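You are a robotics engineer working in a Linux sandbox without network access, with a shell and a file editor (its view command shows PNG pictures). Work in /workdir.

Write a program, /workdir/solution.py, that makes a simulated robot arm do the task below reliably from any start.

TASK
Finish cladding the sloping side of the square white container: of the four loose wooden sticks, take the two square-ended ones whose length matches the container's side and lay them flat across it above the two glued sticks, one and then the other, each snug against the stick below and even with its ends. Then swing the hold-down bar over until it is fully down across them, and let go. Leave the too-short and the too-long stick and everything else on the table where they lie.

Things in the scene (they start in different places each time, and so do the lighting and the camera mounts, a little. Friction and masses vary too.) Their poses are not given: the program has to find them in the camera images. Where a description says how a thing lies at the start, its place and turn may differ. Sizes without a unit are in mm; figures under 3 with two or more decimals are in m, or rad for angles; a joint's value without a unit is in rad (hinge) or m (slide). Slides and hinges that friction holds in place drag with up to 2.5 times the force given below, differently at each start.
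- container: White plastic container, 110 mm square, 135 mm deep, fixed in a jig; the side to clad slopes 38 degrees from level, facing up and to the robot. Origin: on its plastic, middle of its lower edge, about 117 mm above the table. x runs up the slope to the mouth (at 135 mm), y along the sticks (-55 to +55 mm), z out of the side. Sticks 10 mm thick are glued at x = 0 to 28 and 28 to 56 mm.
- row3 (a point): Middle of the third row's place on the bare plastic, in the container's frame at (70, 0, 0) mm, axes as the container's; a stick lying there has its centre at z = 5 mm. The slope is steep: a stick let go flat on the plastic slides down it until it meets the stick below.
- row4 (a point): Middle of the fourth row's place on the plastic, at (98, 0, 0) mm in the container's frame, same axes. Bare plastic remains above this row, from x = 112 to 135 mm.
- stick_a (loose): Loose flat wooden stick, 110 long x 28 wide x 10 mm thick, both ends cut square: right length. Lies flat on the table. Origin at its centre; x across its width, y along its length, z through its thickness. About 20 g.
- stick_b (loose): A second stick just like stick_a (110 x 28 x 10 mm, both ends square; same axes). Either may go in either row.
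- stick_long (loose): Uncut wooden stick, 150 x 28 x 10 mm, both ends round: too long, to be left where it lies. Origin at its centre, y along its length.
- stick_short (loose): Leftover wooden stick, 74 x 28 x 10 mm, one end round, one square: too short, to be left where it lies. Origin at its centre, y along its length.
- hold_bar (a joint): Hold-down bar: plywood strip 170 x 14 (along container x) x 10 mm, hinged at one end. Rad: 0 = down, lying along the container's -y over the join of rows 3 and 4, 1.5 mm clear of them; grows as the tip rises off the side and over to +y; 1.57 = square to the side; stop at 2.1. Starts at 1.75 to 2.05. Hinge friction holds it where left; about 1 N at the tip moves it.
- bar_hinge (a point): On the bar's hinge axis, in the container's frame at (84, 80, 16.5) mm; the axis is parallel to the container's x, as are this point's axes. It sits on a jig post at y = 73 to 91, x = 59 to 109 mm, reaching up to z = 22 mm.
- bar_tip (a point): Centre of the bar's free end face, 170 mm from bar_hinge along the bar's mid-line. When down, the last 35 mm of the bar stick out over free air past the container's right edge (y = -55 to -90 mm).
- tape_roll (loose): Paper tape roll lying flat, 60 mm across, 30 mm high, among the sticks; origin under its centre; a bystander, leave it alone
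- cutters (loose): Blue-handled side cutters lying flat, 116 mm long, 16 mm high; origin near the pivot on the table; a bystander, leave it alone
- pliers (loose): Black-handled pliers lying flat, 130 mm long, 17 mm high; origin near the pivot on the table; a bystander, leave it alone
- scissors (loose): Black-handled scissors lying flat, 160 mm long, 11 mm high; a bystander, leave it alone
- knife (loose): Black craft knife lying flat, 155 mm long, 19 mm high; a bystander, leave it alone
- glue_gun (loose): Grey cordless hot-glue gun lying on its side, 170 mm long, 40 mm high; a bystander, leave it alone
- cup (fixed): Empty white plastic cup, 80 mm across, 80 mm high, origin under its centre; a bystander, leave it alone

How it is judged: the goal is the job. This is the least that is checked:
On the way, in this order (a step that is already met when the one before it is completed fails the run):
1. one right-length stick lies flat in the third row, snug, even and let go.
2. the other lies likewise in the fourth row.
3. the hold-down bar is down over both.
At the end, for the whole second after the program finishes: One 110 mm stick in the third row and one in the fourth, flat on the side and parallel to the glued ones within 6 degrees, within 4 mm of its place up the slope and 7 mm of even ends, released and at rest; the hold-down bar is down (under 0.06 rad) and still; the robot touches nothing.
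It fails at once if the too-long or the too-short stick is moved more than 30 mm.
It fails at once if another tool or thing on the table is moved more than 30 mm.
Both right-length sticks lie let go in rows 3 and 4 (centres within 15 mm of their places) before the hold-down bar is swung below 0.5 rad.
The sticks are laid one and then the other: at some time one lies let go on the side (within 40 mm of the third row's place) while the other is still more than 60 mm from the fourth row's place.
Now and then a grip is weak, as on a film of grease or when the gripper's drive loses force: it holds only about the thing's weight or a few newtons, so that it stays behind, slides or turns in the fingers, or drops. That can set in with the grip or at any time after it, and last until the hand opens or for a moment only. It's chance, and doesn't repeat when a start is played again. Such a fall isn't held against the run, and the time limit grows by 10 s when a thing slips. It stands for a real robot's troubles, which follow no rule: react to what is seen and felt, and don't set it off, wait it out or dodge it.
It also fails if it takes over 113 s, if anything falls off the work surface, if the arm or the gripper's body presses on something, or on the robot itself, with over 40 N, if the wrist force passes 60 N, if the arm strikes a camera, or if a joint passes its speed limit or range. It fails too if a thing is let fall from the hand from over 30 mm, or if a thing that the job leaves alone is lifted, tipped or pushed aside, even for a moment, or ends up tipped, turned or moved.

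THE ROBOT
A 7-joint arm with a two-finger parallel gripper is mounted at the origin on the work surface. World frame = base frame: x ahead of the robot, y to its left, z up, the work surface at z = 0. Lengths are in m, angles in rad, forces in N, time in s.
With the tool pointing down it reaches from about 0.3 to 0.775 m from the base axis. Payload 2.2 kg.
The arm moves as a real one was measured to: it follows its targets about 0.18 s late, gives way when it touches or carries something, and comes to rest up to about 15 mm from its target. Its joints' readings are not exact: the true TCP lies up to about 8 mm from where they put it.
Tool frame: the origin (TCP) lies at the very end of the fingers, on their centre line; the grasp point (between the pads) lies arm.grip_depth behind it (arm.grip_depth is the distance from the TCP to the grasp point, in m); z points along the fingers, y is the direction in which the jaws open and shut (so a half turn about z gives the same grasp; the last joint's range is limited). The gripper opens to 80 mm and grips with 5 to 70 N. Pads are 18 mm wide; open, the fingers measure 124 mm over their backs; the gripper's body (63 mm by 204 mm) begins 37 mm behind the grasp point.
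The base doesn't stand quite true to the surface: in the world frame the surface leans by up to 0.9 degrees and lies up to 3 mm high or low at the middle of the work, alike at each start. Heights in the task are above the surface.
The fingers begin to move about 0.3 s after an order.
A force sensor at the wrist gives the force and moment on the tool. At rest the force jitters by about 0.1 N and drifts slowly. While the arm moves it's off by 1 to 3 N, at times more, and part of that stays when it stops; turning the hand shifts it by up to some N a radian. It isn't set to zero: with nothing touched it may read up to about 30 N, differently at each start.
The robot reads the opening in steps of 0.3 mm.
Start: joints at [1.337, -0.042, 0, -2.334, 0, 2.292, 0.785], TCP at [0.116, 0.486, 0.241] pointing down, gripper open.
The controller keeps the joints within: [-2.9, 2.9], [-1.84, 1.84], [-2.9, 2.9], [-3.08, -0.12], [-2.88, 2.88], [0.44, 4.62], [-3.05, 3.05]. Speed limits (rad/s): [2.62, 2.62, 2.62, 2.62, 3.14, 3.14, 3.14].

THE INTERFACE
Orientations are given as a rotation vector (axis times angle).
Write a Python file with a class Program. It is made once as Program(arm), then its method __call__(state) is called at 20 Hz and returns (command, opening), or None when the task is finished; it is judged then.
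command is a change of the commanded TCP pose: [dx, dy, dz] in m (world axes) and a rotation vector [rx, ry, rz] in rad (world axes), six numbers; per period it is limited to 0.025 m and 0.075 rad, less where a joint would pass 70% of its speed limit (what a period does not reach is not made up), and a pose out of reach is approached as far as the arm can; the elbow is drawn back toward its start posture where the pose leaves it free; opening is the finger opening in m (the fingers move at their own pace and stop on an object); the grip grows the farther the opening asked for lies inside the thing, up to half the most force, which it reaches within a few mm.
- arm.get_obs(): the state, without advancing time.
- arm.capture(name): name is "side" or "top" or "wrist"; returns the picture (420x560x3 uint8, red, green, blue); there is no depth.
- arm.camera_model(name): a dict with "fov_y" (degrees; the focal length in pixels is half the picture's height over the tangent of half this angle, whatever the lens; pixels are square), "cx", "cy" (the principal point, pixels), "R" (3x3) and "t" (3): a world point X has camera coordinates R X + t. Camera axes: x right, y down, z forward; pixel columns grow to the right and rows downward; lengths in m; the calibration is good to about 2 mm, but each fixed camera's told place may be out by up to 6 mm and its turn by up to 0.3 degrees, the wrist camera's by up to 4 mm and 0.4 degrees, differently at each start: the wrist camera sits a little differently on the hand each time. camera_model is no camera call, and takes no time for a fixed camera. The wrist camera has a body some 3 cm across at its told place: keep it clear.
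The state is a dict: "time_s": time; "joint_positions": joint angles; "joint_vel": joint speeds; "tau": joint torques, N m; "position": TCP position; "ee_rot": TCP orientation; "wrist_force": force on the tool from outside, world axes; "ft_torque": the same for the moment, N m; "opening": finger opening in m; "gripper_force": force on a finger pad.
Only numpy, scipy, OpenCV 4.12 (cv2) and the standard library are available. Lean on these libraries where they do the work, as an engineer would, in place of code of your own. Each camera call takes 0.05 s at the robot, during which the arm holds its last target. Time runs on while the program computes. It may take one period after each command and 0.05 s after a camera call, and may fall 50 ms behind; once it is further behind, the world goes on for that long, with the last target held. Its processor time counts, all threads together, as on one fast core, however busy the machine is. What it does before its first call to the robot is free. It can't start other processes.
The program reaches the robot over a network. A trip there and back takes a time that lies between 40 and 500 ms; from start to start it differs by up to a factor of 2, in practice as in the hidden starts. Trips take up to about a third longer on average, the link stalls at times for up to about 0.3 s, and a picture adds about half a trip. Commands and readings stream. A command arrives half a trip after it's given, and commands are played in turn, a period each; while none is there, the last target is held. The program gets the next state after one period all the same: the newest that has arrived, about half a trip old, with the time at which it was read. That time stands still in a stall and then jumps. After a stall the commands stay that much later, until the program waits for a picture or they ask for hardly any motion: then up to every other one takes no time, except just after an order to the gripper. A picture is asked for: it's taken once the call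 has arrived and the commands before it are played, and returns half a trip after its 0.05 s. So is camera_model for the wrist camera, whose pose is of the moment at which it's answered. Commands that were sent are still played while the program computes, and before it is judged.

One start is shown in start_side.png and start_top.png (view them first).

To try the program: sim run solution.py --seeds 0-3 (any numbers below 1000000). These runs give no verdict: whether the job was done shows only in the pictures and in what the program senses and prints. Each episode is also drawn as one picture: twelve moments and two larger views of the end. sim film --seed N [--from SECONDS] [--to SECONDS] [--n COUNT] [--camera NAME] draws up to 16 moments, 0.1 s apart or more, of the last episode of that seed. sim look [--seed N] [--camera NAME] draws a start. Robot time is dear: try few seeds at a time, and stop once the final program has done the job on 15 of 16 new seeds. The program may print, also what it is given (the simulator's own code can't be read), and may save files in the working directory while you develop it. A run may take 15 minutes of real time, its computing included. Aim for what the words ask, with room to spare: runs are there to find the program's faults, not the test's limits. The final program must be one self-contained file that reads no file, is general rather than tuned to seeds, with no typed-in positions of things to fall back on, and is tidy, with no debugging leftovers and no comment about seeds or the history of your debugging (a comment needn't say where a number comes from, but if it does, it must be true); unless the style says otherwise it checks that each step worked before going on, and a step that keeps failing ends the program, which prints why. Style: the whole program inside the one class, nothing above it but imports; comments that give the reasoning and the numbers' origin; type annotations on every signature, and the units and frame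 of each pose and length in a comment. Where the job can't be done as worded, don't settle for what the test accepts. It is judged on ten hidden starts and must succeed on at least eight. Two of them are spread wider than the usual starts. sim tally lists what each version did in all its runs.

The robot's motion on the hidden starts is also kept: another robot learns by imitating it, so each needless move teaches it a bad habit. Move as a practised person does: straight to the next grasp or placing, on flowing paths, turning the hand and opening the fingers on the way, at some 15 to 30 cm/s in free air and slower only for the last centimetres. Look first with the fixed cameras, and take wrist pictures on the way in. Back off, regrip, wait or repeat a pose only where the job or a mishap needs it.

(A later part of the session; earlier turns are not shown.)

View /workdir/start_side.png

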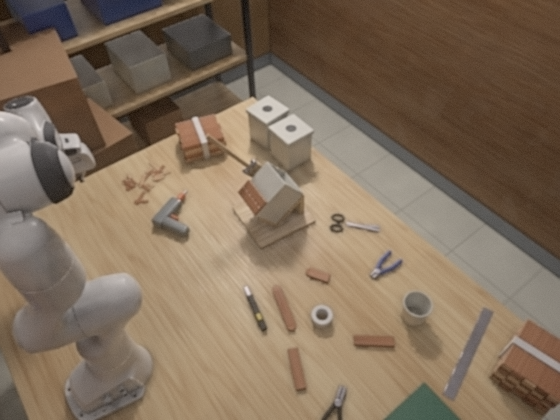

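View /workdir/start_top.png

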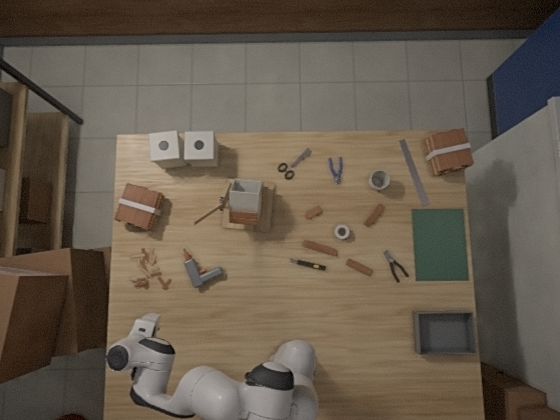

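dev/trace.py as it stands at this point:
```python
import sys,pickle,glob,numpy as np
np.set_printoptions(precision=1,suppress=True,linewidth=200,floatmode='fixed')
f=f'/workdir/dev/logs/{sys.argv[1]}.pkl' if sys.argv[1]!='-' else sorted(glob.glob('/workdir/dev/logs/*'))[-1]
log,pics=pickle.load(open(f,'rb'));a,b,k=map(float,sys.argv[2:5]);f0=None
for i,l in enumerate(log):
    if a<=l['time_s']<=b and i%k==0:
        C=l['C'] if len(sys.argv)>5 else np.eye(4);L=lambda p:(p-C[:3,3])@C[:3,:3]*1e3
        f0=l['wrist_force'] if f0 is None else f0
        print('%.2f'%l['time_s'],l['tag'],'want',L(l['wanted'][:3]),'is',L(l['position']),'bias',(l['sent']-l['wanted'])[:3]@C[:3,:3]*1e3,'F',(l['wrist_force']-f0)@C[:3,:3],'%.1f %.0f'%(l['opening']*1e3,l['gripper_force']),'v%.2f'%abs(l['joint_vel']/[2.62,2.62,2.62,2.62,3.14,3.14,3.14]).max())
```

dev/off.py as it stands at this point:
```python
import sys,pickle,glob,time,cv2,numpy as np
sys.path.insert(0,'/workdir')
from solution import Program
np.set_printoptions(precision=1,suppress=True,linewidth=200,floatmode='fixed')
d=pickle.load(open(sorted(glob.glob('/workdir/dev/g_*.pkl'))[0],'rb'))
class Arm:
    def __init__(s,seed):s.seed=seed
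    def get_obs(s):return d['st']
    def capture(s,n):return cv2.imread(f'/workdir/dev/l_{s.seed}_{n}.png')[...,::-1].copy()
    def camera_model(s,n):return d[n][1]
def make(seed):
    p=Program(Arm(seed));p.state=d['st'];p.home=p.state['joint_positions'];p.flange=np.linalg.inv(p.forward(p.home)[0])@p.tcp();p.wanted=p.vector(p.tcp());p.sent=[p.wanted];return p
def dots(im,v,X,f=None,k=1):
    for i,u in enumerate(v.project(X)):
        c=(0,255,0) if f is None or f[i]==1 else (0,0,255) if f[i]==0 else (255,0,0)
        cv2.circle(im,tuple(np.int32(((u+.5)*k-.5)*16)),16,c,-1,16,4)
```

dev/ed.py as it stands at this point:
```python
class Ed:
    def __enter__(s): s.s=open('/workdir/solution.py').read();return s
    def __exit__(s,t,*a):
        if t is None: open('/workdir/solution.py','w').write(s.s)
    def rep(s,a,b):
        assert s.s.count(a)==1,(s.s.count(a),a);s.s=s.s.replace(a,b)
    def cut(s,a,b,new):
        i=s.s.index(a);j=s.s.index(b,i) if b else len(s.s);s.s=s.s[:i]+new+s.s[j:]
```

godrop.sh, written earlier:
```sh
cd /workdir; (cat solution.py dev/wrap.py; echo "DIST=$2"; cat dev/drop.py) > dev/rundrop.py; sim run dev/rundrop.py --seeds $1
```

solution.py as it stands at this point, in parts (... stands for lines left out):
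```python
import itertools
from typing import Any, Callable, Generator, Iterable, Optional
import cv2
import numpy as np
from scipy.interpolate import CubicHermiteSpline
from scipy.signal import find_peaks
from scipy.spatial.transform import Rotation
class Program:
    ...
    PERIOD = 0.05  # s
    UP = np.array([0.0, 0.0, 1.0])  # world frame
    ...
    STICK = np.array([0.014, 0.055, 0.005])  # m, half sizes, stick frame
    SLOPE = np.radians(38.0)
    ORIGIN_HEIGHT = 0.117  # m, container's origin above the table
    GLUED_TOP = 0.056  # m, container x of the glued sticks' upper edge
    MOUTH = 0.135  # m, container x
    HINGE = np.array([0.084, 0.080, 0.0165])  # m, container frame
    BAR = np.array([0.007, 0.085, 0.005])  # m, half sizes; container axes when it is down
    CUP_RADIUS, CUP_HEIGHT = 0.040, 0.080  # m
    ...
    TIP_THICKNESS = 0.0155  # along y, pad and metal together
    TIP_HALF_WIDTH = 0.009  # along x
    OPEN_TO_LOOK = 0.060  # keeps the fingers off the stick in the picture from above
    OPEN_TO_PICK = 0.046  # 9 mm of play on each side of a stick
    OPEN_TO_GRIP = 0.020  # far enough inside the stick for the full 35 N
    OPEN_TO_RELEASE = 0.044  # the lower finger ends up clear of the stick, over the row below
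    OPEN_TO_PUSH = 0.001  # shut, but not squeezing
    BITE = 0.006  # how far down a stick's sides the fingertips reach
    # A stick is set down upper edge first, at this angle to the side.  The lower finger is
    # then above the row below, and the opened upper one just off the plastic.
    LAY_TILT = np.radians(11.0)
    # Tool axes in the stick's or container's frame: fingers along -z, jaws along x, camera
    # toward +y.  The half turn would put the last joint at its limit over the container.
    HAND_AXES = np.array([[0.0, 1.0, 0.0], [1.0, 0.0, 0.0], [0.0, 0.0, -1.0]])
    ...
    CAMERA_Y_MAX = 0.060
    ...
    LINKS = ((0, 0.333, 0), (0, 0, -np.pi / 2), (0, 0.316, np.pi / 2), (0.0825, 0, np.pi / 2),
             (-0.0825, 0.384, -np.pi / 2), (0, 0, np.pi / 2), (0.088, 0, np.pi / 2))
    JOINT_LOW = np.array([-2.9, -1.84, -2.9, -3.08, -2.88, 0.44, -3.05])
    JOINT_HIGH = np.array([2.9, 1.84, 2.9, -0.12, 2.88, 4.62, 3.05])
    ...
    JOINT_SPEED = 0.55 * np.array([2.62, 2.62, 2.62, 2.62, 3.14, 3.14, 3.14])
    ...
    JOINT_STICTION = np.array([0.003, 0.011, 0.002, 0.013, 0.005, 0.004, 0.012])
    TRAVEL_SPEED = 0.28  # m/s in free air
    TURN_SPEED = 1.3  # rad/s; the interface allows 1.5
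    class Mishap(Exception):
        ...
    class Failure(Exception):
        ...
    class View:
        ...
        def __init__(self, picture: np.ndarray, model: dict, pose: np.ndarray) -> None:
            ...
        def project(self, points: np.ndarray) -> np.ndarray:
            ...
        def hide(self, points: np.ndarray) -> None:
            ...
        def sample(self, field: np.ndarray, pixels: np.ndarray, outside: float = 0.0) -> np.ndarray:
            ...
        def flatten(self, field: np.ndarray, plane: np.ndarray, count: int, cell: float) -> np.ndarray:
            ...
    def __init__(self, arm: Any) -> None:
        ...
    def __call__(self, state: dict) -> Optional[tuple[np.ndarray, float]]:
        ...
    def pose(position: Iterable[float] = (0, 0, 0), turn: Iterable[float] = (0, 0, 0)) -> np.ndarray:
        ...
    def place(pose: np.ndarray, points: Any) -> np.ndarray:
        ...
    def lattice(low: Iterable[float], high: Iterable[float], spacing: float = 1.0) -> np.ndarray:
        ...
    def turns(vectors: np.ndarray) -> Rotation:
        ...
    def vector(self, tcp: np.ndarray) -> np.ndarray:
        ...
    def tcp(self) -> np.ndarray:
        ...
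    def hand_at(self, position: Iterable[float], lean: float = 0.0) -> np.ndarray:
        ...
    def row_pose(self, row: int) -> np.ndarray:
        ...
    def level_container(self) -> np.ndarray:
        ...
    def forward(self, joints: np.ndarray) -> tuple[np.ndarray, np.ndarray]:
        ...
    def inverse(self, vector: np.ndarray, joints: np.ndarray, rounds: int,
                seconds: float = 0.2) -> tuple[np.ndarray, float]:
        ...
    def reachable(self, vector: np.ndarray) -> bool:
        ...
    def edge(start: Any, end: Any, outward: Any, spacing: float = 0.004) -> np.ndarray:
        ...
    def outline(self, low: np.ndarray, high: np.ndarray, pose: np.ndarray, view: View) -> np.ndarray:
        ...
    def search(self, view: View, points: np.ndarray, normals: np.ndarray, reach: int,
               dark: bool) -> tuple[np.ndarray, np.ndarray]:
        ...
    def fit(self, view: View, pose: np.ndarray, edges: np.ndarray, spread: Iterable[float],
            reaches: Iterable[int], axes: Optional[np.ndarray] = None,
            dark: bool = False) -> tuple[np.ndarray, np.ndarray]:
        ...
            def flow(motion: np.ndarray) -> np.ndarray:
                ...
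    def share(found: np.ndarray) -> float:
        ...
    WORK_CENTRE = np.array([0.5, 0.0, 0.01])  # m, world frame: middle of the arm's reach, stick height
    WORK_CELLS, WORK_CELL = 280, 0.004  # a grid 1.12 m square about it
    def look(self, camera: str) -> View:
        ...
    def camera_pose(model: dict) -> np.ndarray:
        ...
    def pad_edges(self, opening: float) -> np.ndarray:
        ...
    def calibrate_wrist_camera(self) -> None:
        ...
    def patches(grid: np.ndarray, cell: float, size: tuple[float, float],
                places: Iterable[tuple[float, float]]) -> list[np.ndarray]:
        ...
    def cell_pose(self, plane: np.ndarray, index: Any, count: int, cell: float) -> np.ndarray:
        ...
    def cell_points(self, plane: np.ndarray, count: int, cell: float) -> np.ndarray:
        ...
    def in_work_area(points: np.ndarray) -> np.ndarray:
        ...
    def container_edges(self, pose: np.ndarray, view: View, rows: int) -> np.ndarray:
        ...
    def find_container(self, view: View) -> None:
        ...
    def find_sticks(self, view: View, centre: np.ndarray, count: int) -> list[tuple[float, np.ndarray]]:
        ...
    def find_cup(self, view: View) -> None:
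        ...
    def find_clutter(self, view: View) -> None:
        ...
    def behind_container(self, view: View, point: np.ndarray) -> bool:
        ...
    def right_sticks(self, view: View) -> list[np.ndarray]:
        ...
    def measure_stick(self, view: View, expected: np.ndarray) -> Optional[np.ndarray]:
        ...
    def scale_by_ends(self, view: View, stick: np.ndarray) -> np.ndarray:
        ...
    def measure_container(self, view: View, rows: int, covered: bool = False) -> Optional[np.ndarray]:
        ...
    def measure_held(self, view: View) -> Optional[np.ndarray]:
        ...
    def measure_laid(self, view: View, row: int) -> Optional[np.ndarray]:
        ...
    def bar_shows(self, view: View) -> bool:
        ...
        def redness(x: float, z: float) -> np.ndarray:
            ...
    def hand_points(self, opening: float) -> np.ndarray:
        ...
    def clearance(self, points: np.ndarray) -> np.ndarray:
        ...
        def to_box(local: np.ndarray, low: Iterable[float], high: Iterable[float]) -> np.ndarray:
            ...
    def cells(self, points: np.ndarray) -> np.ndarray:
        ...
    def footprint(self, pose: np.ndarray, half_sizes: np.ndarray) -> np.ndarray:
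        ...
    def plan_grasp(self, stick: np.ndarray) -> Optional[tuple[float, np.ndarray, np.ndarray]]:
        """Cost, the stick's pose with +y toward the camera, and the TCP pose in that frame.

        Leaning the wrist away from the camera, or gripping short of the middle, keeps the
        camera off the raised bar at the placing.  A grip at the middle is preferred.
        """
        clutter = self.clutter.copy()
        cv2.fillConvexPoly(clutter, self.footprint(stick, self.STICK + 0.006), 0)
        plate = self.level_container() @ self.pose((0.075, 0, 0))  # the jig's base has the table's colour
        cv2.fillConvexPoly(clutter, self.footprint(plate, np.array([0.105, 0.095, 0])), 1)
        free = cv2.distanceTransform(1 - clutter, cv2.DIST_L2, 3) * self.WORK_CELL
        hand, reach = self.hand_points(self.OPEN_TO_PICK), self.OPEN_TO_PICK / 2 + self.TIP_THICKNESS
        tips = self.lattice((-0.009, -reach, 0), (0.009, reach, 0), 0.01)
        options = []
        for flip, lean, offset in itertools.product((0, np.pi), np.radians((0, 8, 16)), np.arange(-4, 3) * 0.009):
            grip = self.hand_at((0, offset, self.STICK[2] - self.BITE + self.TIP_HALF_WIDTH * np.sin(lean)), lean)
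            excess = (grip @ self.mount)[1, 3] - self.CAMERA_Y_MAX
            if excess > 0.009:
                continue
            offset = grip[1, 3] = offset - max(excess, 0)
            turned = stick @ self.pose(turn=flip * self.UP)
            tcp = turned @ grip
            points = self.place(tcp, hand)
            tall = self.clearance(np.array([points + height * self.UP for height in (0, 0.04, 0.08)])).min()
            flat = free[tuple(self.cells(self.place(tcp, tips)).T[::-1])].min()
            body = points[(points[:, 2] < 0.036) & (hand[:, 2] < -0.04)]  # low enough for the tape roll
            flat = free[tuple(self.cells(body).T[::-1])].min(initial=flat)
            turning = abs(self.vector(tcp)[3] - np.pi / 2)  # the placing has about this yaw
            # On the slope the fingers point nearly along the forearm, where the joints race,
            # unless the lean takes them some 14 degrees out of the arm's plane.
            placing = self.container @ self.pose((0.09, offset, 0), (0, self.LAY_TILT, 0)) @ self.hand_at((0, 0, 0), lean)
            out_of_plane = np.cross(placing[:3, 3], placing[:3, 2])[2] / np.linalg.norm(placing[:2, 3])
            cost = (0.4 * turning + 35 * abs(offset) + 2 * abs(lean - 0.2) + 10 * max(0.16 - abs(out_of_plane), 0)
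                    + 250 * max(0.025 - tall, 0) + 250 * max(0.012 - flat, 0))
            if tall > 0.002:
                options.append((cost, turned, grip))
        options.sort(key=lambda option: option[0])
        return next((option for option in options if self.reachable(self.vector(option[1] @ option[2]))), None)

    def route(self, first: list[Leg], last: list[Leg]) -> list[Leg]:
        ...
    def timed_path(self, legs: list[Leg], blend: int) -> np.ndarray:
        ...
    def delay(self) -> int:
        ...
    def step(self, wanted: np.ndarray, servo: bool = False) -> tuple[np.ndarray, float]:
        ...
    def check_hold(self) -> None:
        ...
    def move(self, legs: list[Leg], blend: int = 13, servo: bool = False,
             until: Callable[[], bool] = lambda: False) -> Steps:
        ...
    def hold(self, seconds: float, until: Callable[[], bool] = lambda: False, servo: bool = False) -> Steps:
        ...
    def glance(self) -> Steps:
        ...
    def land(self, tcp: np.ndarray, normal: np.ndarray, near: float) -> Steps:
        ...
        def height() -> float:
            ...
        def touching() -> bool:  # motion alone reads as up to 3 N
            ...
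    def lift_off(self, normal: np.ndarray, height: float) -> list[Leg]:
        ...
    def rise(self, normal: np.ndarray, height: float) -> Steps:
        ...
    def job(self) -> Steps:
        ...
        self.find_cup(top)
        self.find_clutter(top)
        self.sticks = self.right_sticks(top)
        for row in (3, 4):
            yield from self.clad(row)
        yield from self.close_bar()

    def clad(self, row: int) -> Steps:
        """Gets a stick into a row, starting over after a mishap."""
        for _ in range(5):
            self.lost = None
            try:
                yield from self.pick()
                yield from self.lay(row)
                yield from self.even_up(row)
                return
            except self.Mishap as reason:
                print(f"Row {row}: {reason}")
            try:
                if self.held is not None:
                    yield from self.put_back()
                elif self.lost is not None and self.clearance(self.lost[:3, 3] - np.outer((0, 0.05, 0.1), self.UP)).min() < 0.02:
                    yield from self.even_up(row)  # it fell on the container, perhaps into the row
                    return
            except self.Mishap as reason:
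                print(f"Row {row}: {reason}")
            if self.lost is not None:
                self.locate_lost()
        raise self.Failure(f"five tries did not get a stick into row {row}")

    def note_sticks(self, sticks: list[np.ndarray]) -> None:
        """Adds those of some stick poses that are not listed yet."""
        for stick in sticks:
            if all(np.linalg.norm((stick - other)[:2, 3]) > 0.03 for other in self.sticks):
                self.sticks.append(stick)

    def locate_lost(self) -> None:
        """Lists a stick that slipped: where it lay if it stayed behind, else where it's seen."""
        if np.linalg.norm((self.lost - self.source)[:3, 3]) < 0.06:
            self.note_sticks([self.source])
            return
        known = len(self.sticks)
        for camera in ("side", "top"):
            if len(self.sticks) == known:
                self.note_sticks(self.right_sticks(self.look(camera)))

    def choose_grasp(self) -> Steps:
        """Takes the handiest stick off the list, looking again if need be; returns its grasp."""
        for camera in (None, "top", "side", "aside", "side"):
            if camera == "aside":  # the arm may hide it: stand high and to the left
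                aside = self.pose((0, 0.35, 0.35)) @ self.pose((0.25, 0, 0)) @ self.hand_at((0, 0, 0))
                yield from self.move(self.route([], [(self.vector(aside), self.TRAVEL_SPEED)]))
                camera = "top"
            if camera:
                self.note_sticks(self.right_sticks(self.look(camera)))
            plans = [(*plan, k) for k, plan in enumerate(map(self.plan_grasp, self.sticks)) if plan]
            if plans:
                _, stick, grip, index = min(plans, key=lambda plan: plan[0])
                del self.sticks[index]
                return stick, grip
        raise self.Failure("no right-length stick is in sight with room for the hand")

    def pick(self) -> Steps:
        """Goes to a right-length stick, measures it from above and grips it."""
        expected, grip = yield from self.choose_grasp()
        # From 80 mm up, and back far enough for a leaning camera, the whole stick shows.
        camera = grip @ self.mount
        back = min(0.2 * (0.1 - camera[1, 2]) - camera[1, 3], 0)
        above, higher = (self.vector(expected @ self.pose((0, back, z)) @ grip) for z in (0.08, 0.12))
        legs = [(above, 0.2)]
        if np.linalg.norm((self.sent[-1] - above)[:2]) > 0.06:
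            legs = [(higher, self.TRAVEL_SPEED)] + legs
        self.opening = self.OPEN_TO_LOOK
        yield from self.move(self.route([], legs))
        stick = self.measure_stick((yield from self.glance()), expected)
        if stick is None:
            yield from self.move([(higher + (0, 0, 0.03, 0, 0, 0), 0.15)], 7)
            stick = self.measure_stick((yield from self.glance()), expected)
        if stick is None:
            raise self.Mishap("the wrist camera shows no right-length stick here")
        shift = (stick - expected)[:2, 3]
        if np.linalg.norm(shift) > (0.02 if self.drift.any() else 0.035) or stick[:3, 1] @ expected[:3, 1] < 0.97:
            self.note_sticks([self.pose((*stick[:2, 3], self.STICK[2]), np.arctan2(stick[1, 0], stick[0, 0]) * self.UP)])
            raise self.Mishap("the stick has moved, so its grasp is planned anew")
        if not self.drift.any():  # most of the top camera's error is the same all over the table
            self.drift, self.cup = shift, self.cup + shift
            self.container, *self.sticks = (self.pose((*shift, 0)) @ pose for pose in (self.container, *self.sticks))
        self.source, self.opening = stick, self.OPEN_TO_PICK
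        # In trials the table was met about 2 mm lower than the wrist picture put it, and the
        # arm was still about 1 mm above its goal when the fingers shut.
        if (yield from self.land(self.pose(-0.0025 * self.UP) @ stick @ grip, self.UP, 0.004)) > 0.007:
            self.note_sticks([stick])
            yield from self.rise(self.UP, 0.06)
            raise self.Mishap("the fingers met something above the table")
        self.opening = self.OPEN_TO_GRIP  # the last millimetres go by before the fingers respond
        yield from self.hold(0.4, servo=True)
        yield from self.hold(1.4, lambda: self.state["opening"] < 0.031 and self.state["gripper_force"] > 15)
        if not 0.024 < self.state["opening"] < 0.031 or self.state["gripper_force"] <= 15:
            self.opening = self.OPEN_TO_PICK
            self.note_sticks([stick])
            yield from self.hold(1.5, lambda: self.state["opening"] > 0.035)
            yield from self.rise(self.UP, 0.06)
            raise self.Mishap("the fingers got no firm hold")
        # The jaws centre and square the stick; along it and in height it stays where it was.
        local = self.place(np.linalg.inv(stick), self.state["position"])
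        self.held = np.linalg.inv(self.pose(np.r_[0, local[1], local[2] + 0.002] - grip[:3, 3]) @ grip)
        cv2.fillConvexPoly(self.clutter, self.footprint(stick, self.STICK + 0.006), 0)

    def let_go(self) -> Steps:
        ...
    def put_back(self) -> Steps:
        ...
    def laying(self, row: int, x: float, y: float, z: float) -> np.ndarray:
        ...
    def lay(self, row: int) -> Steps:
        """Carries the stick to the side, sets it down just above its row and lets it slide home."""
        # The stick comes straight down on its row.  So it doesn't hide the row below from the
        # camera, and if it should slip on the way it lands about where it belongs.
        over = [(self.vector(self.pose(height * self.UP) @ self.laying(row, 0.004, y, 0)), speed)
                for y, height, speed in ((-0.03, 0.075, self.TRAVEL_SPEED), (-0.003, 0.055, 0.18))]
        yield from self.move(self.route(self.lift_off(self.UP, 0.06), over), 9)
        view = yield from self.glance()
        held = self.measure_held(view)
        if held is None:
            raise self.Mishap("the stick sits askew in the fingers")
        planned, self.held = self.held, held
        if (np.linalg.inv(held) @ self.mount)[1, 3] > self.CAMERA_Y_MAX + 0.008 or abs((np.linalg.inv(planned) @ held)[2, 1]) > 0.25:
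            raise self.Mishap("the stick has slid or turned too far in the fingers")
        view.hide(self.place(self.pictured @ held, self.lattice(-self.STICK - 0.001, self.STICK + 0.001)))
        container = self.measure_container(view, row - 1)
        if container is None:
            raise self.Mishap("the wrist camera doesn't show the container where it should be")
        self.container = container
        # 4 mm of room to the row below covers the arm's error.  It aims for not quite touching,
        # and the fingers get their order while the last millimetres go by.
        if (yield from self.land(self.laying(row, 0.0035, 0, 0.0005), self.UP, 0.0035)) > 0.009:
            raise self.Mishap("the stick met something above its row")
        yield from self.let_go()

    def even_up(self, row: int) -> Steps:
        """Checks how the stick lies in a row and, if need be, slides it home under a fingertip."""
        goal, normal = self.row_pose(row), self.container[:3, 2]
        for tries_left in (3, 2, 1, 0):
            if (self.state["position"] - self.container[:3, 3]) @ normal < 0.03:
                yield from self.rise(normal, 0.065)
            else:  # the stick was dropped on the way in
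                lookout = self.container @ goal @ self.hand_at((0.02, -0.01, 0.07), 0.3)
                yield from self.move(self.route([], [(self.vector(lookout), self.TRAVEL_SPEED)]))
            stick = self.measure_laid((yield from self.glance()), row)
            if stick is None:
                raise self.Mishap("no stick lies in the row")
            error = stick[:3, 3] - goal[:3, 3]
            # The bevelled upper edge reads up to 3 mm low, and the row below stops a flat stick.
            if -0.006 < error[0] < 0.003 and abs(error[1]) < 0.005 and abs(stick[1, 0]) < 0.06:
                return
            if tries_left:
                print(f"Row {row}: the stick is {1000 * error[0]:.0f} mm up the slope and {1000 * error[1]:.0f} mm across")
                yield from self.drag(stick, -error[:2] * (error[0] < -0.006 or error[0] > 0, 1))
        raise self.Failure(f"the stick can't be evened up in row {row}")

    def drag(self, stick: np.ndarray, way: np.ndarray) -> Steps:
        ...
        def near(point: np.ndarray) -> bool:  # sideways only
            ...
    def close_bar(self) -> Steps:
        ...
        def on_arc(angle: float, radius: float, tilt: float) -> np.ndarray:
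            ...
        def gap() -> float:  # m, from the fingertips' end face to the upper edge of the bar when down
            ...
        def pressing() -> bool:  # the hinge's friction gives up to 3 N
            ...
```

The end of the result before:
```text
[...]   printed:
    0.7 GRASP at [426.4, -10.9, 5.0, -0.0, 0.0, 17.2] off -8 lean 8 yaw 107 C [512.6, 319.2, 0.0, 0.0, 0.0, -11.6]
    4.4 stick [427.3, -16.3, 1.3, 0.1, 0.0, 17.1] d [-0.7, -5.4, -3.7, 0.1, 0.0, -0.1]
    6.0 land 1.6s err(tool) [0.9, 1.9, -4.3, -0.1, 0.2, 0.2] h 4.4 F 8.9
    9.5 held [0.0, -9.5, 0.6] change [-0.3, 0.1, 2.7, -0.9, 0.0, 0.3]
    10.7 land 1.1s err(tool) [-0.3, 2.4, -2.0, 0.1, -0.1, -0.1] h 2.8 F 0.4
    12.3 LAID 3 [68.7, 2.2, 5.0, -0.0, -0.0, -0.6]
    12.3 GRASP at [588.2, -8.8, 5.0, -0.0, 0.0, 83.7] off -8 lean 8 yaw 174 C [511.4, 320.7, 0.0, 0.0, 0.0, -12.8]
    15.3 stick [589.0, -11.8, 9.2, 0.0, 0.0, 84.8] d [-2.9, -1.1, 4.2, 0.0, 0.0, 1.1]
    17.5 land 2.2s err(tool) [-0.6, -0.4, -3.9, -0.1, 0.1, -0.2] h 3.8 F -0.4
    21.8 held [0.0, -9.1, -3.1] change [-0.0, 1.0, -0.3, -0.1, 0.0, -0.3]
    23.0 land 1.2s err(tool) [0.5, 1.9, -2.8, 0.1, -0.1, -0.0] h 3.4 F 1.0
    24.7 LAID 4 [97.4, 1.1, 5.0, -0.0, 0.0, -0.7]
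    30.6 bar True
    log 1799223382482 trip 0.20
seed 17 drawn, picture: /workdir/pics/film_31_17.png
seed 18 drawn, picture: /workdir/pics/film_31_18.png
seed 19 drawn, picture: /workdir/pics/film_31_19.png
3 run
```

```bash
cd /workdir && python dev/trace.py 1799223228140 10.6 14.2 4 c | cut -c1-150; cd dev; cat > t_c.py <<'E'
from off import *
p=make(0);ims=[]
for f in sorted(glob.glob('logs/*'))[int(sys.argv[1]):]:
  log,pics=pickle.load(open(f,'rb'));W=[c for c in pics if c['cam']=='wrist'][1:];row=3
  for k,c in enumerate(W[:-1]):
    if c['held'] is None or W[k+1]['cam']!='wrist': continue
    t=c['state']['time_s']
    v=p.View(c['img'],d['wrist'][1],c['pictured']@c['mount']);v.hidden=c['hidden'].copy();p.held=c['held'];p.pictured=c['pictured'];p.container=c['C']
    H=p.measure_held(v)
    if H is None: continue
    v.hide(p.place(p.pictured@H,p.lattice(-p.STICK-.001,p.STICK+.001)));C=p.measure_container(v,row-1)
    n=W[k+1];w=p.View(n['img'],d['wrist'][1],n['pictured']@n['mount']);w.hidden=n['hidden'];p.container=C;L=p.measure_laid(w,row);C2=p.measure_container(w,row-1,covered=True)
    g=next(l for l in log if l['time_s']>t and l['opening']>.029);S=np.linalg.inv(C)@p.pose(g['position'],g['ee_rot'])@H
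    print(len(ims),f[-10:-4],row,'at release',S[:3,3]*1e3,'laid',None if L is None else L[:2,3]*1e3,'C2',None if C2 is None else (np.linalg.inv(C)@C2)[:3,3]*1e3,'lag',(c['pictured'][:3,3]-c['state']['position'])@C[:3,:3]*1e3,'H',np.linalg.inv(H)[:3,3]*1e3)
    col=[]
    for vv,cc,P in((v,c,C@p.pose((.04,.055,.01))),(v,c,p.pictured@H@p.pose((0,.055,.005))),(w,n,(C if C2 is None else C2)@p.pose((.028*(row-1),.055,.01)))):
        im=vv.flatten(cc['img'][...,::-1].astype(np.float32),P,170,.0005)[::-1][55:115].astype(np.uint8).copy();im[29:31,::8]=(0,255,0);col.append(im)
    ims.append(np.hstack(col));cv2.putText(ims[-1],str(len(ims)-1),(0,15),0,.5,(0,255,255));row+=1
while len(ims)%3:ims.append(ims[0]*0)
cv2.imwrite('a.png',cv2.resize(np.vstack([np.hstack(ims[i:i+3]) for i in range(0,len(ims),3)]),None,fx=1.25,fy=1.25))
E
python t_c.py 17
```

View /workdir/dev/a.png

```text
10.82 clad/lay/land/land/move want [100.4 -21.2  49.9] is [101.3 -21.3  50.7] bias [ 7.1  3.9 -2.9] F [0.0 0.0 0.0] 27.5 35 v0.01
11.03 clad/lay/land/land/move want [ 93.0 -15.2  37.3] is [102.2 -20.7  50.9] bias [ 6.5  3.4 -2.9] F [ 0.2 -0.1  0.1] 27.5 35 v0.00
11.22 clad/lay/land/land/move want [84.3 -9.9 23.5] is [101.8 -20.3  51.0] bias [ 6.3  3.0 -3.0] F [ 0.5 -0.3  0.1] 27.5 35 v0.07
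11.43 clad/lay/land/land/move want [78.6 -9.3 15.8] is [ 97.9 -18.4  46.9] bias [ 6.4  2.8 -3.7] F [ 1.3 -1.1  0.9] 27.5 35 v0.50
11.62 clad/lay/land/land/move want [75.5 -9.3 11.9] is [ 87.3 -15.2  34.3] bias [ 8.1  3.8 -3.7] F [-0.4 -1.1 -0.4] 27.5 35 v0.51
11.81 clad/lay/land/land/move want [73.4 -9.3  9.3] is [ 80.9 -13.0  21.3] bias [ 7.9  5.4 -4.7] F [-0.3 -0.1  0.4] 27.5 35 v0.15
12.00 clad/lay/land/land/hold want [73.3 -9.3  9.1] is [ 79.5 -12.1  12.9] bias [ 5.9  6.0 -4.1] F [-0.1 -0.9 -0.8] 27.5 35 v0.11
12.22 clad/lay/let_go/hold want [73.3 -9.3  9.1] is [77.5 -9.4  9.0] bias [ 5.1  5.5 -3.7] F [-0.0 -0.2  0.4] 27.5 35 v0.12
12.43 clad/lay/let_go/hold want [73.3 -9.3  9.1] is [75.1 -7.5  7.8] bias [ 4.9  4.8 -3.5] F [ 0.0 -0.4  0.4] 27.5 35 v0.10
12.62 clad/lay/let_go/hold want [73.3 -9.3  9.1] is [73.6 -6.9  7.6] bias [ 5.0  4.1 -3.0] F [ 0.2 -0.7  0.1] 27.5 35 v0.08
12.82 clad/even_up/rise/move want [77.0 -6.6  7.8] is [73.2 -7.3  7.1] bias [0.0 0.0 0.0] F [ 0.2 -0.7  0.5] 33.0 0 v0.07
13.01 clad/even_up/rise/move want [73.0 -9.9 22.5] is [72.9 -7.4  6.8] bias [0.0 0.0 0.0] F [-1.3 -2.1  3.8] 43.6 1 v0.07
13.22 clad/even_up/rise/move want [73.0 -9.9 51.9] is [72.7 -7.3  6.6] bias [0.0 0.0 0.0] F [-1.4 -4.0  7.7] 43.8 4 v0.06
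13.43 clad/even_up/rise/move want [73.0 -9.9 75.4] is [72.4 -6.2  8.9] bias [0.0 0.0 0.0] F [-0.3 -0.7 -0.3] 44.1 0 v0.20
13.51 clad/even_up/drag/land/land/move want [72.9 -4.1 72.1] is [72.5 -4.4 13.2] bias [ 0.2 -5.8  3.7] F [-0.4 -1.6 -0.0] 44.1 0 v0.38
0 034768 3 at release [75.1  1.1 11.4] laid [69.0  2.1] C2 [ 0.3 -1.5  0.6] lag [-1.5  0.2  3.1] H [  0.5 -21.6  -3.1]
1 034768 4 at release [104.0   0.9   9.3] laid [96.8  1.8] C2 [0.4 0.1 0.9] lag [0.3 0.3 1.5] H [  0.3 -18.4   2.3]
2 036667 3 at release [75.1  0.2 10.4] laid [68.6  0.7] C2 [-0.9 -0.6 -1.9] lag [ 0.1 -0.2  3.2] H [  0.2 -25.4  -1.7]
3 036667 4 at release [102.9  -0.0  10.9] laid [97.0 -2.4] C2 [ 0.8  1.4 -3.2] lag [-0.7 -0.3  5.3] H [  0.2 -35.5  -0.6]
4 040585 3 at release [75.7  0.1  9.5] laid [68.5 -1.3] C2 [-0.7  0.8  0.3] lag [ 0.5 -0.5  4.2] H [  0.1 -22.6  -1.0]
5 040585 4 at release [103.5   0.3  10.4] laid [97.1 -0.7] C2 [-1.2  0.8 -4.4] lag [-0.1  0.3  4.4] H [  0.4 -24.3  -1.9]
6 052875 3 at release [75.8  0.6  9.4] laid [69.0 -1.2] C2 [-0.2  1.9 -7.0] lag [-0.4 -3.0  4.0] H [  0.0 -25.5  -1.2]
7 052875 4 at release [104.0   1.8   9.6] laid [97.3  2.1] C2 [-0.6  0.2 -1.4] lag [-0.5 -0.6  2.9] H [  0.2 -23.0  -1.2]
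8 213242 3 at release [75.3  1.2  7.7] laid [68.6  1.1] C2 [1.1 1.5 1.1] lag [0.1 1.2 2.3] H [0.2 0.7 1.3]
9 213242 4 at release [102.5   0.1   8.0] laid [97.1 -0.2] C2 [-1.5  0.6 -1.7] lag [1.6 0.9 3.3] H [0.2 0.3 1.6]
10 217920 3 at release [74.0  0.3 10.2] laid [69.0  0.5] C2 [-1.2 -1.2  0.2] lag [2.0 0.3 2.1] H [-0.2 -1.4  0.7]
11 217920 4 at release [100.1  -0.3   9.8] laid [97.1  0.2] C2 [-3.0 -1.3 -3.5] lag [0.7 2.0 0.9] H [ 0.2 -0.9  4.4]
12 220501 3 at release [75.2  1.5 10.0] laid [68.9  0.3] C2 [-2.6  1.3  1.3] lag [-0.2 -1.2  3.1] H [ -0.0 -11.2  -1.5]
13 220501 4 at release [102.1  -0.1   8.7] laid [97.0  1.0] C2 [-2.4 -0.7  0.2] lag [ 1.8 -2.1  2.5] H [ 0.0 -6.2  2.7]
14 228140 3 at release [73.4  2.1  8.2] laid [69.3  5.4] C2 [-2.9 -1.5 -4.4] lag [ 0.5 -0.7  3.8] H [-0.0 -9.3 -0.9]
15 380509 3 at release [74.3  0.1 13.7] laid [69.1  0.9] C2 [-2.7 -0.3  1.4] lag [-0.4  1.9  0.9] H [-0.1 -1.3 -0.7]
16 380509 4 at release [102.4   0.3  12.4] laid [97.3 -0.6] C2 [-3.7  0.6 -2.5] lag [ 1.3 -0.8  2.9] H [-0.5  0.8 -2.1]
17 380952 3 at release [74.0  1.4  9.2] laid [69.1  2.1] C2 [-0.7  0.4  3.6] lag [1.1 0.1 1.5] H [ -0.4 -10.7  -0.1]
18 380952 4 at release [103.7   0.6  13.7] laid [97.0  1.0] C2 [-2.1  0.9  0.6] lag [ 0.4 -1.0  3.4] H [-0.1 -9.3 -2.8]
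19 382482 3 at release [75.1  0.8 12.7] laid [68.7  2.2] C2 [-0.9 -0.2  0.0] lag [-0.8  0.0  2.0] H [ 0.2 -9.6 -2.2]
20 382482 4 at release [103.5   0.3  14.5] laid [97.4  1.1] C2 [-2.4  0.4 -1.3] lag [-0.2 -0.8  3.3] H [  0.1 -10.1  -2.8]
```

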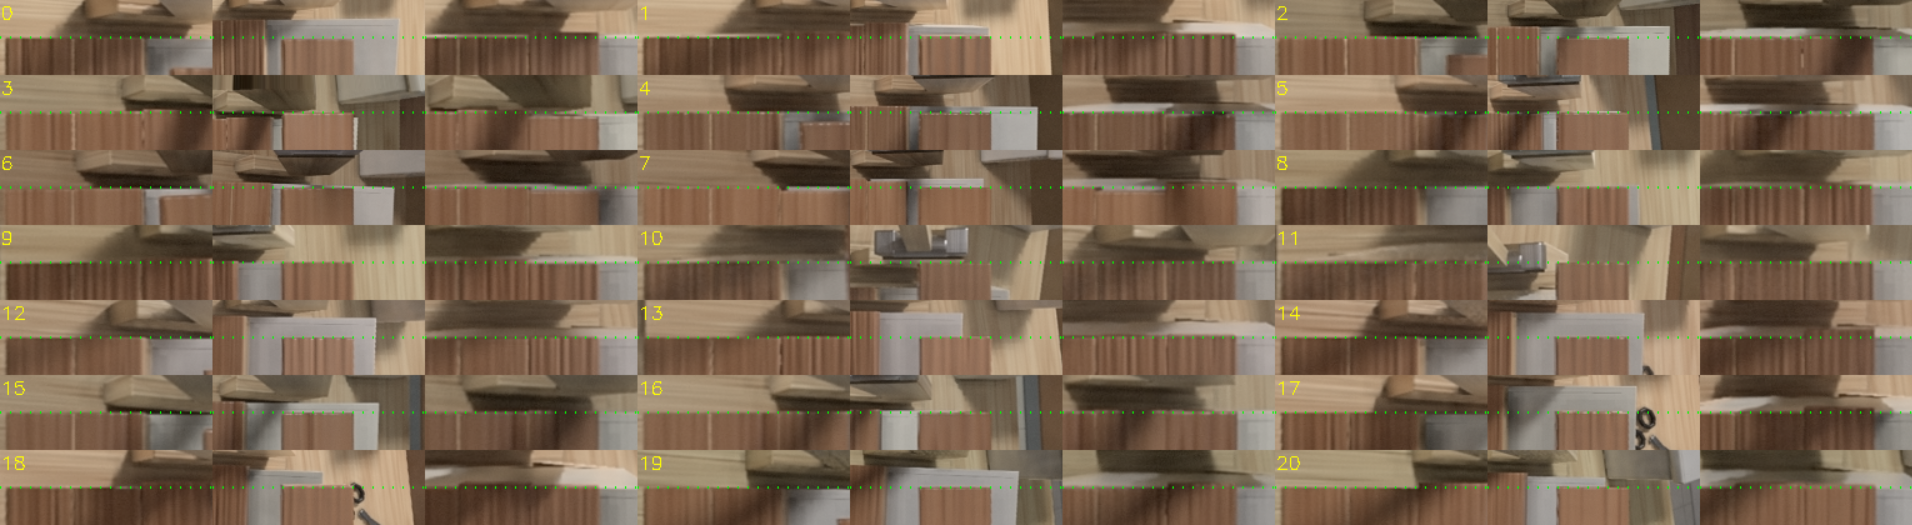

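```bash
cd /workdir && cat > dev/e5.py <<'E'
import sys; sys.path.insert(0,'dev')
from ed import Ed
with Ed() as e:
    e.rep("BITE = 0.006  # how far down a stick's sides the fingertips reach","BITE = 0.0085  # how far down a stick's sides the fingertips reach")
    e.rep('10 * max(0.16 - abs(out_of_plane), 0)','15 * max(0.2 - abs(out_of_plane), 0)')
    e.rep('some 14 degrees','some 12 degrees')
    e.rep('self.laying(row, 0.0035, 0, 0.0005)','self.laying(row, 0.0035, 0, 0.0012)')
    e.cut('    def clad(self','    def note_sticks','''    def clad(self, row: int) -> Steps:
        """Gets a stick into a row, starting over after a mishap."""
        for attempt in range(6):
            try:
                yield from self.pick(0.0007 * attempt)
                yield from self.lay(row)
                yield from self.even_up(row)
                return
            except self.Mishap as reason:
                print(f"Row {row}: {reason}")
            if (yield from self.recover(row)):
                return
        raise self.Failure(f"six tries did not get a stick into row {row}")

    def recover(self, row: int) -> Steps:
        """Frees the hand and finds the stick again; returns whether it has fallen into its row."""
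        try:
            if self.held is not None:
                yield from self.put_back()
        except self.Mishap as reason:
            print(f"Row {row}: {reason}")
        lost, self.lost, known = self.lost, None, len(self.sticks)
        if lost is None:
            return False
        if np.linalg.norm((lost - self.source)[:3, 3]) < 0.06:  # it stayed behind
            self.note_sticks([self.source])
            return False
        for camera in ("side", "top"):
            self.note_sticks(self.right_sticks(self.look(camera)))
            if len(self.sticks) > known:
                return False
        if np.linalg.norm((lost - self.container @ self.row_pose(row))[:2, 3]) > 0.15:
            return False
        try:
            yield from self.even_up(row)
            return True
        except self.Mishap as reason:
            print(f"Row {row}: {reason}")
            return False

''')
    e.cut('    def locate_lost','    def choose_grasp','')
    e.rep('''    def pick(self) -> Steps:
        """Goes to a right-length stick, measures it from above and grips it."""''','''    def pick(self, deeper: float) -> Steps:
        """Goes to a right-length stick, measures it from above and grips it, some m deeper than usual."""''')
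    e.cut('        # In trials the table was met','''            self.note_sticks([stick])
            yield from self.rise(self.UP, 0.06)
            raise self.Mishap("the fingers met''','''        # In trials the picture put the stick about 1 mm too high, and the arm was still about
        # 1 mm above its goal when the fingers shut.  The table stops a hand that aims too low.
        goal = self.pose(-(0.002 + deeper) * self.UP) @ stick @ grip
        if (yield from self.land(goal, self.UP, 0.0045)) > 0.008 + deeper:
''')
    e.rep('''        yield from self.hold(1.4, lambda: self.state["opening"] < 0.031 and self.state["gripper_force"] > 15)
        if not 0.024 < self.state["opening"] < 0.031 or self.state["gripper_force"] <= 15:
''','''        yield from self.hold(1.6, lambda: self.state["opening"] < 0.031)
        firm = yield from self.hold(0.6, lambda: self.state["gripper_force"] > 15)
        if not (firm and 0.024 < self.state["opening"] < 0.031):
''')
    e.rep("np.r_[0, local[1], local[2] + 0.002]","np.r_[0, local[1], local[2] + 0.001]")
    e.cut('''        goal, normal = self.row_pose(row), self.container[:3, 2]
        for tries_left''','''            error = stick[:3, 3]''','''        goal, normal = self.row_pose(row), self.container[:3, 2]
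        for tries_left in (3, 2, 1, 0):
            stick = None
            if (self.state["position"] - self.container[:3, 3]) @ normal < 0.04:
                yield from self.rise(normal, 0.065)
                stick = self.measure_laid((yield from self.glance()), row)
            if stick is None:  # dropped on the way in, or hard to make out from there
                lookout = self.container @ goal @ self.pose((0, -0.022, 0.08), (0, self.LAY_TILT, 0))
                self.opening = self.OPEN_TO_LOOK
                yield from self.move(self.route([], [(self.vector(lookout @ self.hand_at((0, 0, 0))), 0.2)]))
                stick = self.measure_laid((yield from self.glance()), row)
            if stick is None:
                raise self.Mishap("no stick lies in the row")
''')
E
python dev/e5.py; bash dev/godrop.sh 20-23 "[0.075,0.062,0.045,0.025]" | grep -v " land \| cont "
```

```text
seed 20: stopped at 3.83 s: the arm or the gripper's body pressed on something with over 40 N (3.83 s, 0.28 s of it while the program computed)
  peaks (forces smoothed over 0.04 s; joint_speed as a share of its limit): {'wrist_N': 8.31, 'joint_speed': 0.66}
  printed:
    0.8 GRASP at [341.7, -392.5, 5.0, 0.0, 0.0, -52.6] off 0 lean 16 yaw 37 C [377.8, 176.4, 0.0, 0.0, 0.0, 0.8]
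seed 21: ran (33.07 s, 0.23 s of it while the program computed)
  peaks (forces smoothed over 0.04 s; joint_speed as a share of its limit): {'wrist_N': 10.26, 'joint_speed': 0.56}
  printed:
    0.6 GRASP at [554.6, -12.0, 5.0, -0.0, 0.0, 22.2] off -20 lean 0 yaw 112 C [520.7, 272.9, 0.0, 0.0, 0.0, -11.0]
    4.6 stick [554.2, -18.9, 7.6, -0.0, -0.0, 23.9] d [-3.0, -6.2, 2.6, -0.0, -0.0, 1.7]
    9.8 held [0.0, -20.0, -3.9] change [-0.2, 1.5, 0.1, -1.2, -0.0, 0.1]
    10.3 DROP 3 0.025 [0.57  0.24  0.185]
    12.4 LAID 3 [68.9, -0.6, 5.0, -0.0, -0.0, -0.1]
    12.4 GRASP at [530.7, -421.4, 5.0, -0.0, 0.0, 10.2] off -27 lean 0 yaw 100 C [515.8, 270.4, 0.0, 0.0, 0.0, -11.7]
    16.2 stick [529.3, -425.2, 8.3, 0.0, 0.0, 10.2] d [-2.0, -3.5, 3.3, 0.0, 0.0, 0.1]
    22.5 held [0.0, -27.6, -2.5] change [-0.6, 2.2, 1.4, -2.2, -0.1, 0.2]
    25.4 LAID 4 [97.1, 1.2, 5.0, -0.0, -0.0, -0.4]
    31.7 bar True
    log 1799223483143 trip 0.18
seed 22: ran (44.07 s, 0.56 s of it while the program computed)
  peaks (forces smoothed over 0.04 s; joint_speed as a share of its limit): {'wrist_N': 8.56, 'joint_speed': 0.52}
  printed:
    0.7 GRASP at [566.9, 6.1, 5.0, -0.0, 0.0, 23.9] off 0 lean 16 yaw 114 C [417.4, 193.2, 0.0, 0.0, 0.0, 4.6]
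    5.3 stick [573.6, 6.9, 4.5, 0.0, 0.0, 25.0] d [6.4, -1.9, -0.5, 0.0, 0.0, 1.1]
    10.8 held [0.0, -0.9, 0.5] change [0.5, 2.1, 1.3, -0.7, 0.0, -0.2]
    13.6 LAID 3 [68.8, -0.6, 5.0, 0.0, -0.0, 0.1]
    13.6 GRASP at [688.3, -14.4, 5.0, 0.0, 0.0, -39.6] off 0 lean 16 yaw 50 C [419.5, 195.3, 0.0, 0.0, 0.0, 4.0]
    16.3 stick [688.7, -13.2, 11.5, -0.0, -0.0, -40.9] d [-0.5, 1.2, 6.5, -0.0, -0.0, -1.3]
    21.2 held [0.0, 1.8, -1.3] change [-0.1, -0.3, 0.1, 0.3, 0.0, -0.1]
    21.4 DROP 4 0.062 [0.494 0.201 0.227]
    24.1 LAID 4 None
    25.6 LAID 4 None
    Row 4: no stick lies in the row
    26.3 GRASP at [292.7, 174.5, 5.0, -0.0, -0.0, 8.8] off 0 lean 16 yaw 99 C [420.7, 196.8, 0.0, 0.0, 0.0, 4.2]
    28.3 stick [302.9, 179.4, 2.0, 0.0, 0.0, 8.6] d [10.9, 3.3, -3.0, 0.0, 0.0, -0.1]
    33.4 held [0.0, 0.2, -1.3] change [-0.2, -0.0, 0.5, -0.7, 0.0, 0.1]
    36.6 LAID 4 [97.3, -0.8, 5.0, -0.0, 0.0, 0.0]
    42.7 bar True
    log 1799223493810 trip 0.18
seed 23: ran (36.48 s, 0.28 s of it while the program computed)
  peaks (forces smoothed over 0.04 s; joint_speed as a share of its limit): {'wrist_N': 8.57, 'joint_speed': 0.6}
  printed:
    0.7 GRASP at [405.0, -339.5, 5.0, 0.0, 0.0, -20.7] off -8 lean 8 yaw 69 C [433.8, 270.0, 0.0, 0.0, 0.0, -11.0]
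    5.4 stick [411.2, -340.9, 2.5, 0.0, -0.0, -20.9] d [6.3, 0.9, -2.5, 0.0, -0.0, -0.2]
    11.9 held [0.0, -8.4, -1.0] change [0.4, 2.2, 1.0, -0.5, 0.0, 0.3]
    15.4 LAID 3 [68.9, 1.4, 5.0, -0.0, -0.0, -0.2]
    15.4 GRASP at [632.9, -355.7, 5.0, 0.0, -0.0, 77.7] off -8 lean 8 yaw 168 C [433.1, 279.8, 0.0, 0.0, 0.0, -11.3]
    19.4 stick [634.2, -352.5, 14.1, 0.0, 0.0, 78.6] d [3.3, -0.6, 9.1, 0.0, 0.0, 0.9]
    26.1 held [0.0, -8.7, -2.7] change [0.2, 0.8, -2.9, -0.8, -0.0, -0.3]
    29.0 LAID 4 [97.3, 1.0, 5.0, 0.0, 0.0, -0.4]
    35.1 bar True
    log 1799223485801 trip 0.21
seed 20 drawn, picture: /workdir/pics/film_35_20.png
seed 21 drawn, picture: /workdir/pics/film_35_21.png
seed 22 drawn, picture: /workdir/pics/film_35_22.png
seed 23 drawn, picture: /workdir/pics/film_35_23.png
4 run
```

```bash
cd /workdir && sim film --seed 20 --from 1.2 --to 3.8 --n 12 --camera side
```

View /workdir/pics/film_35_20.png

```text
picture: /workdir/pics/part_3_20.png
```

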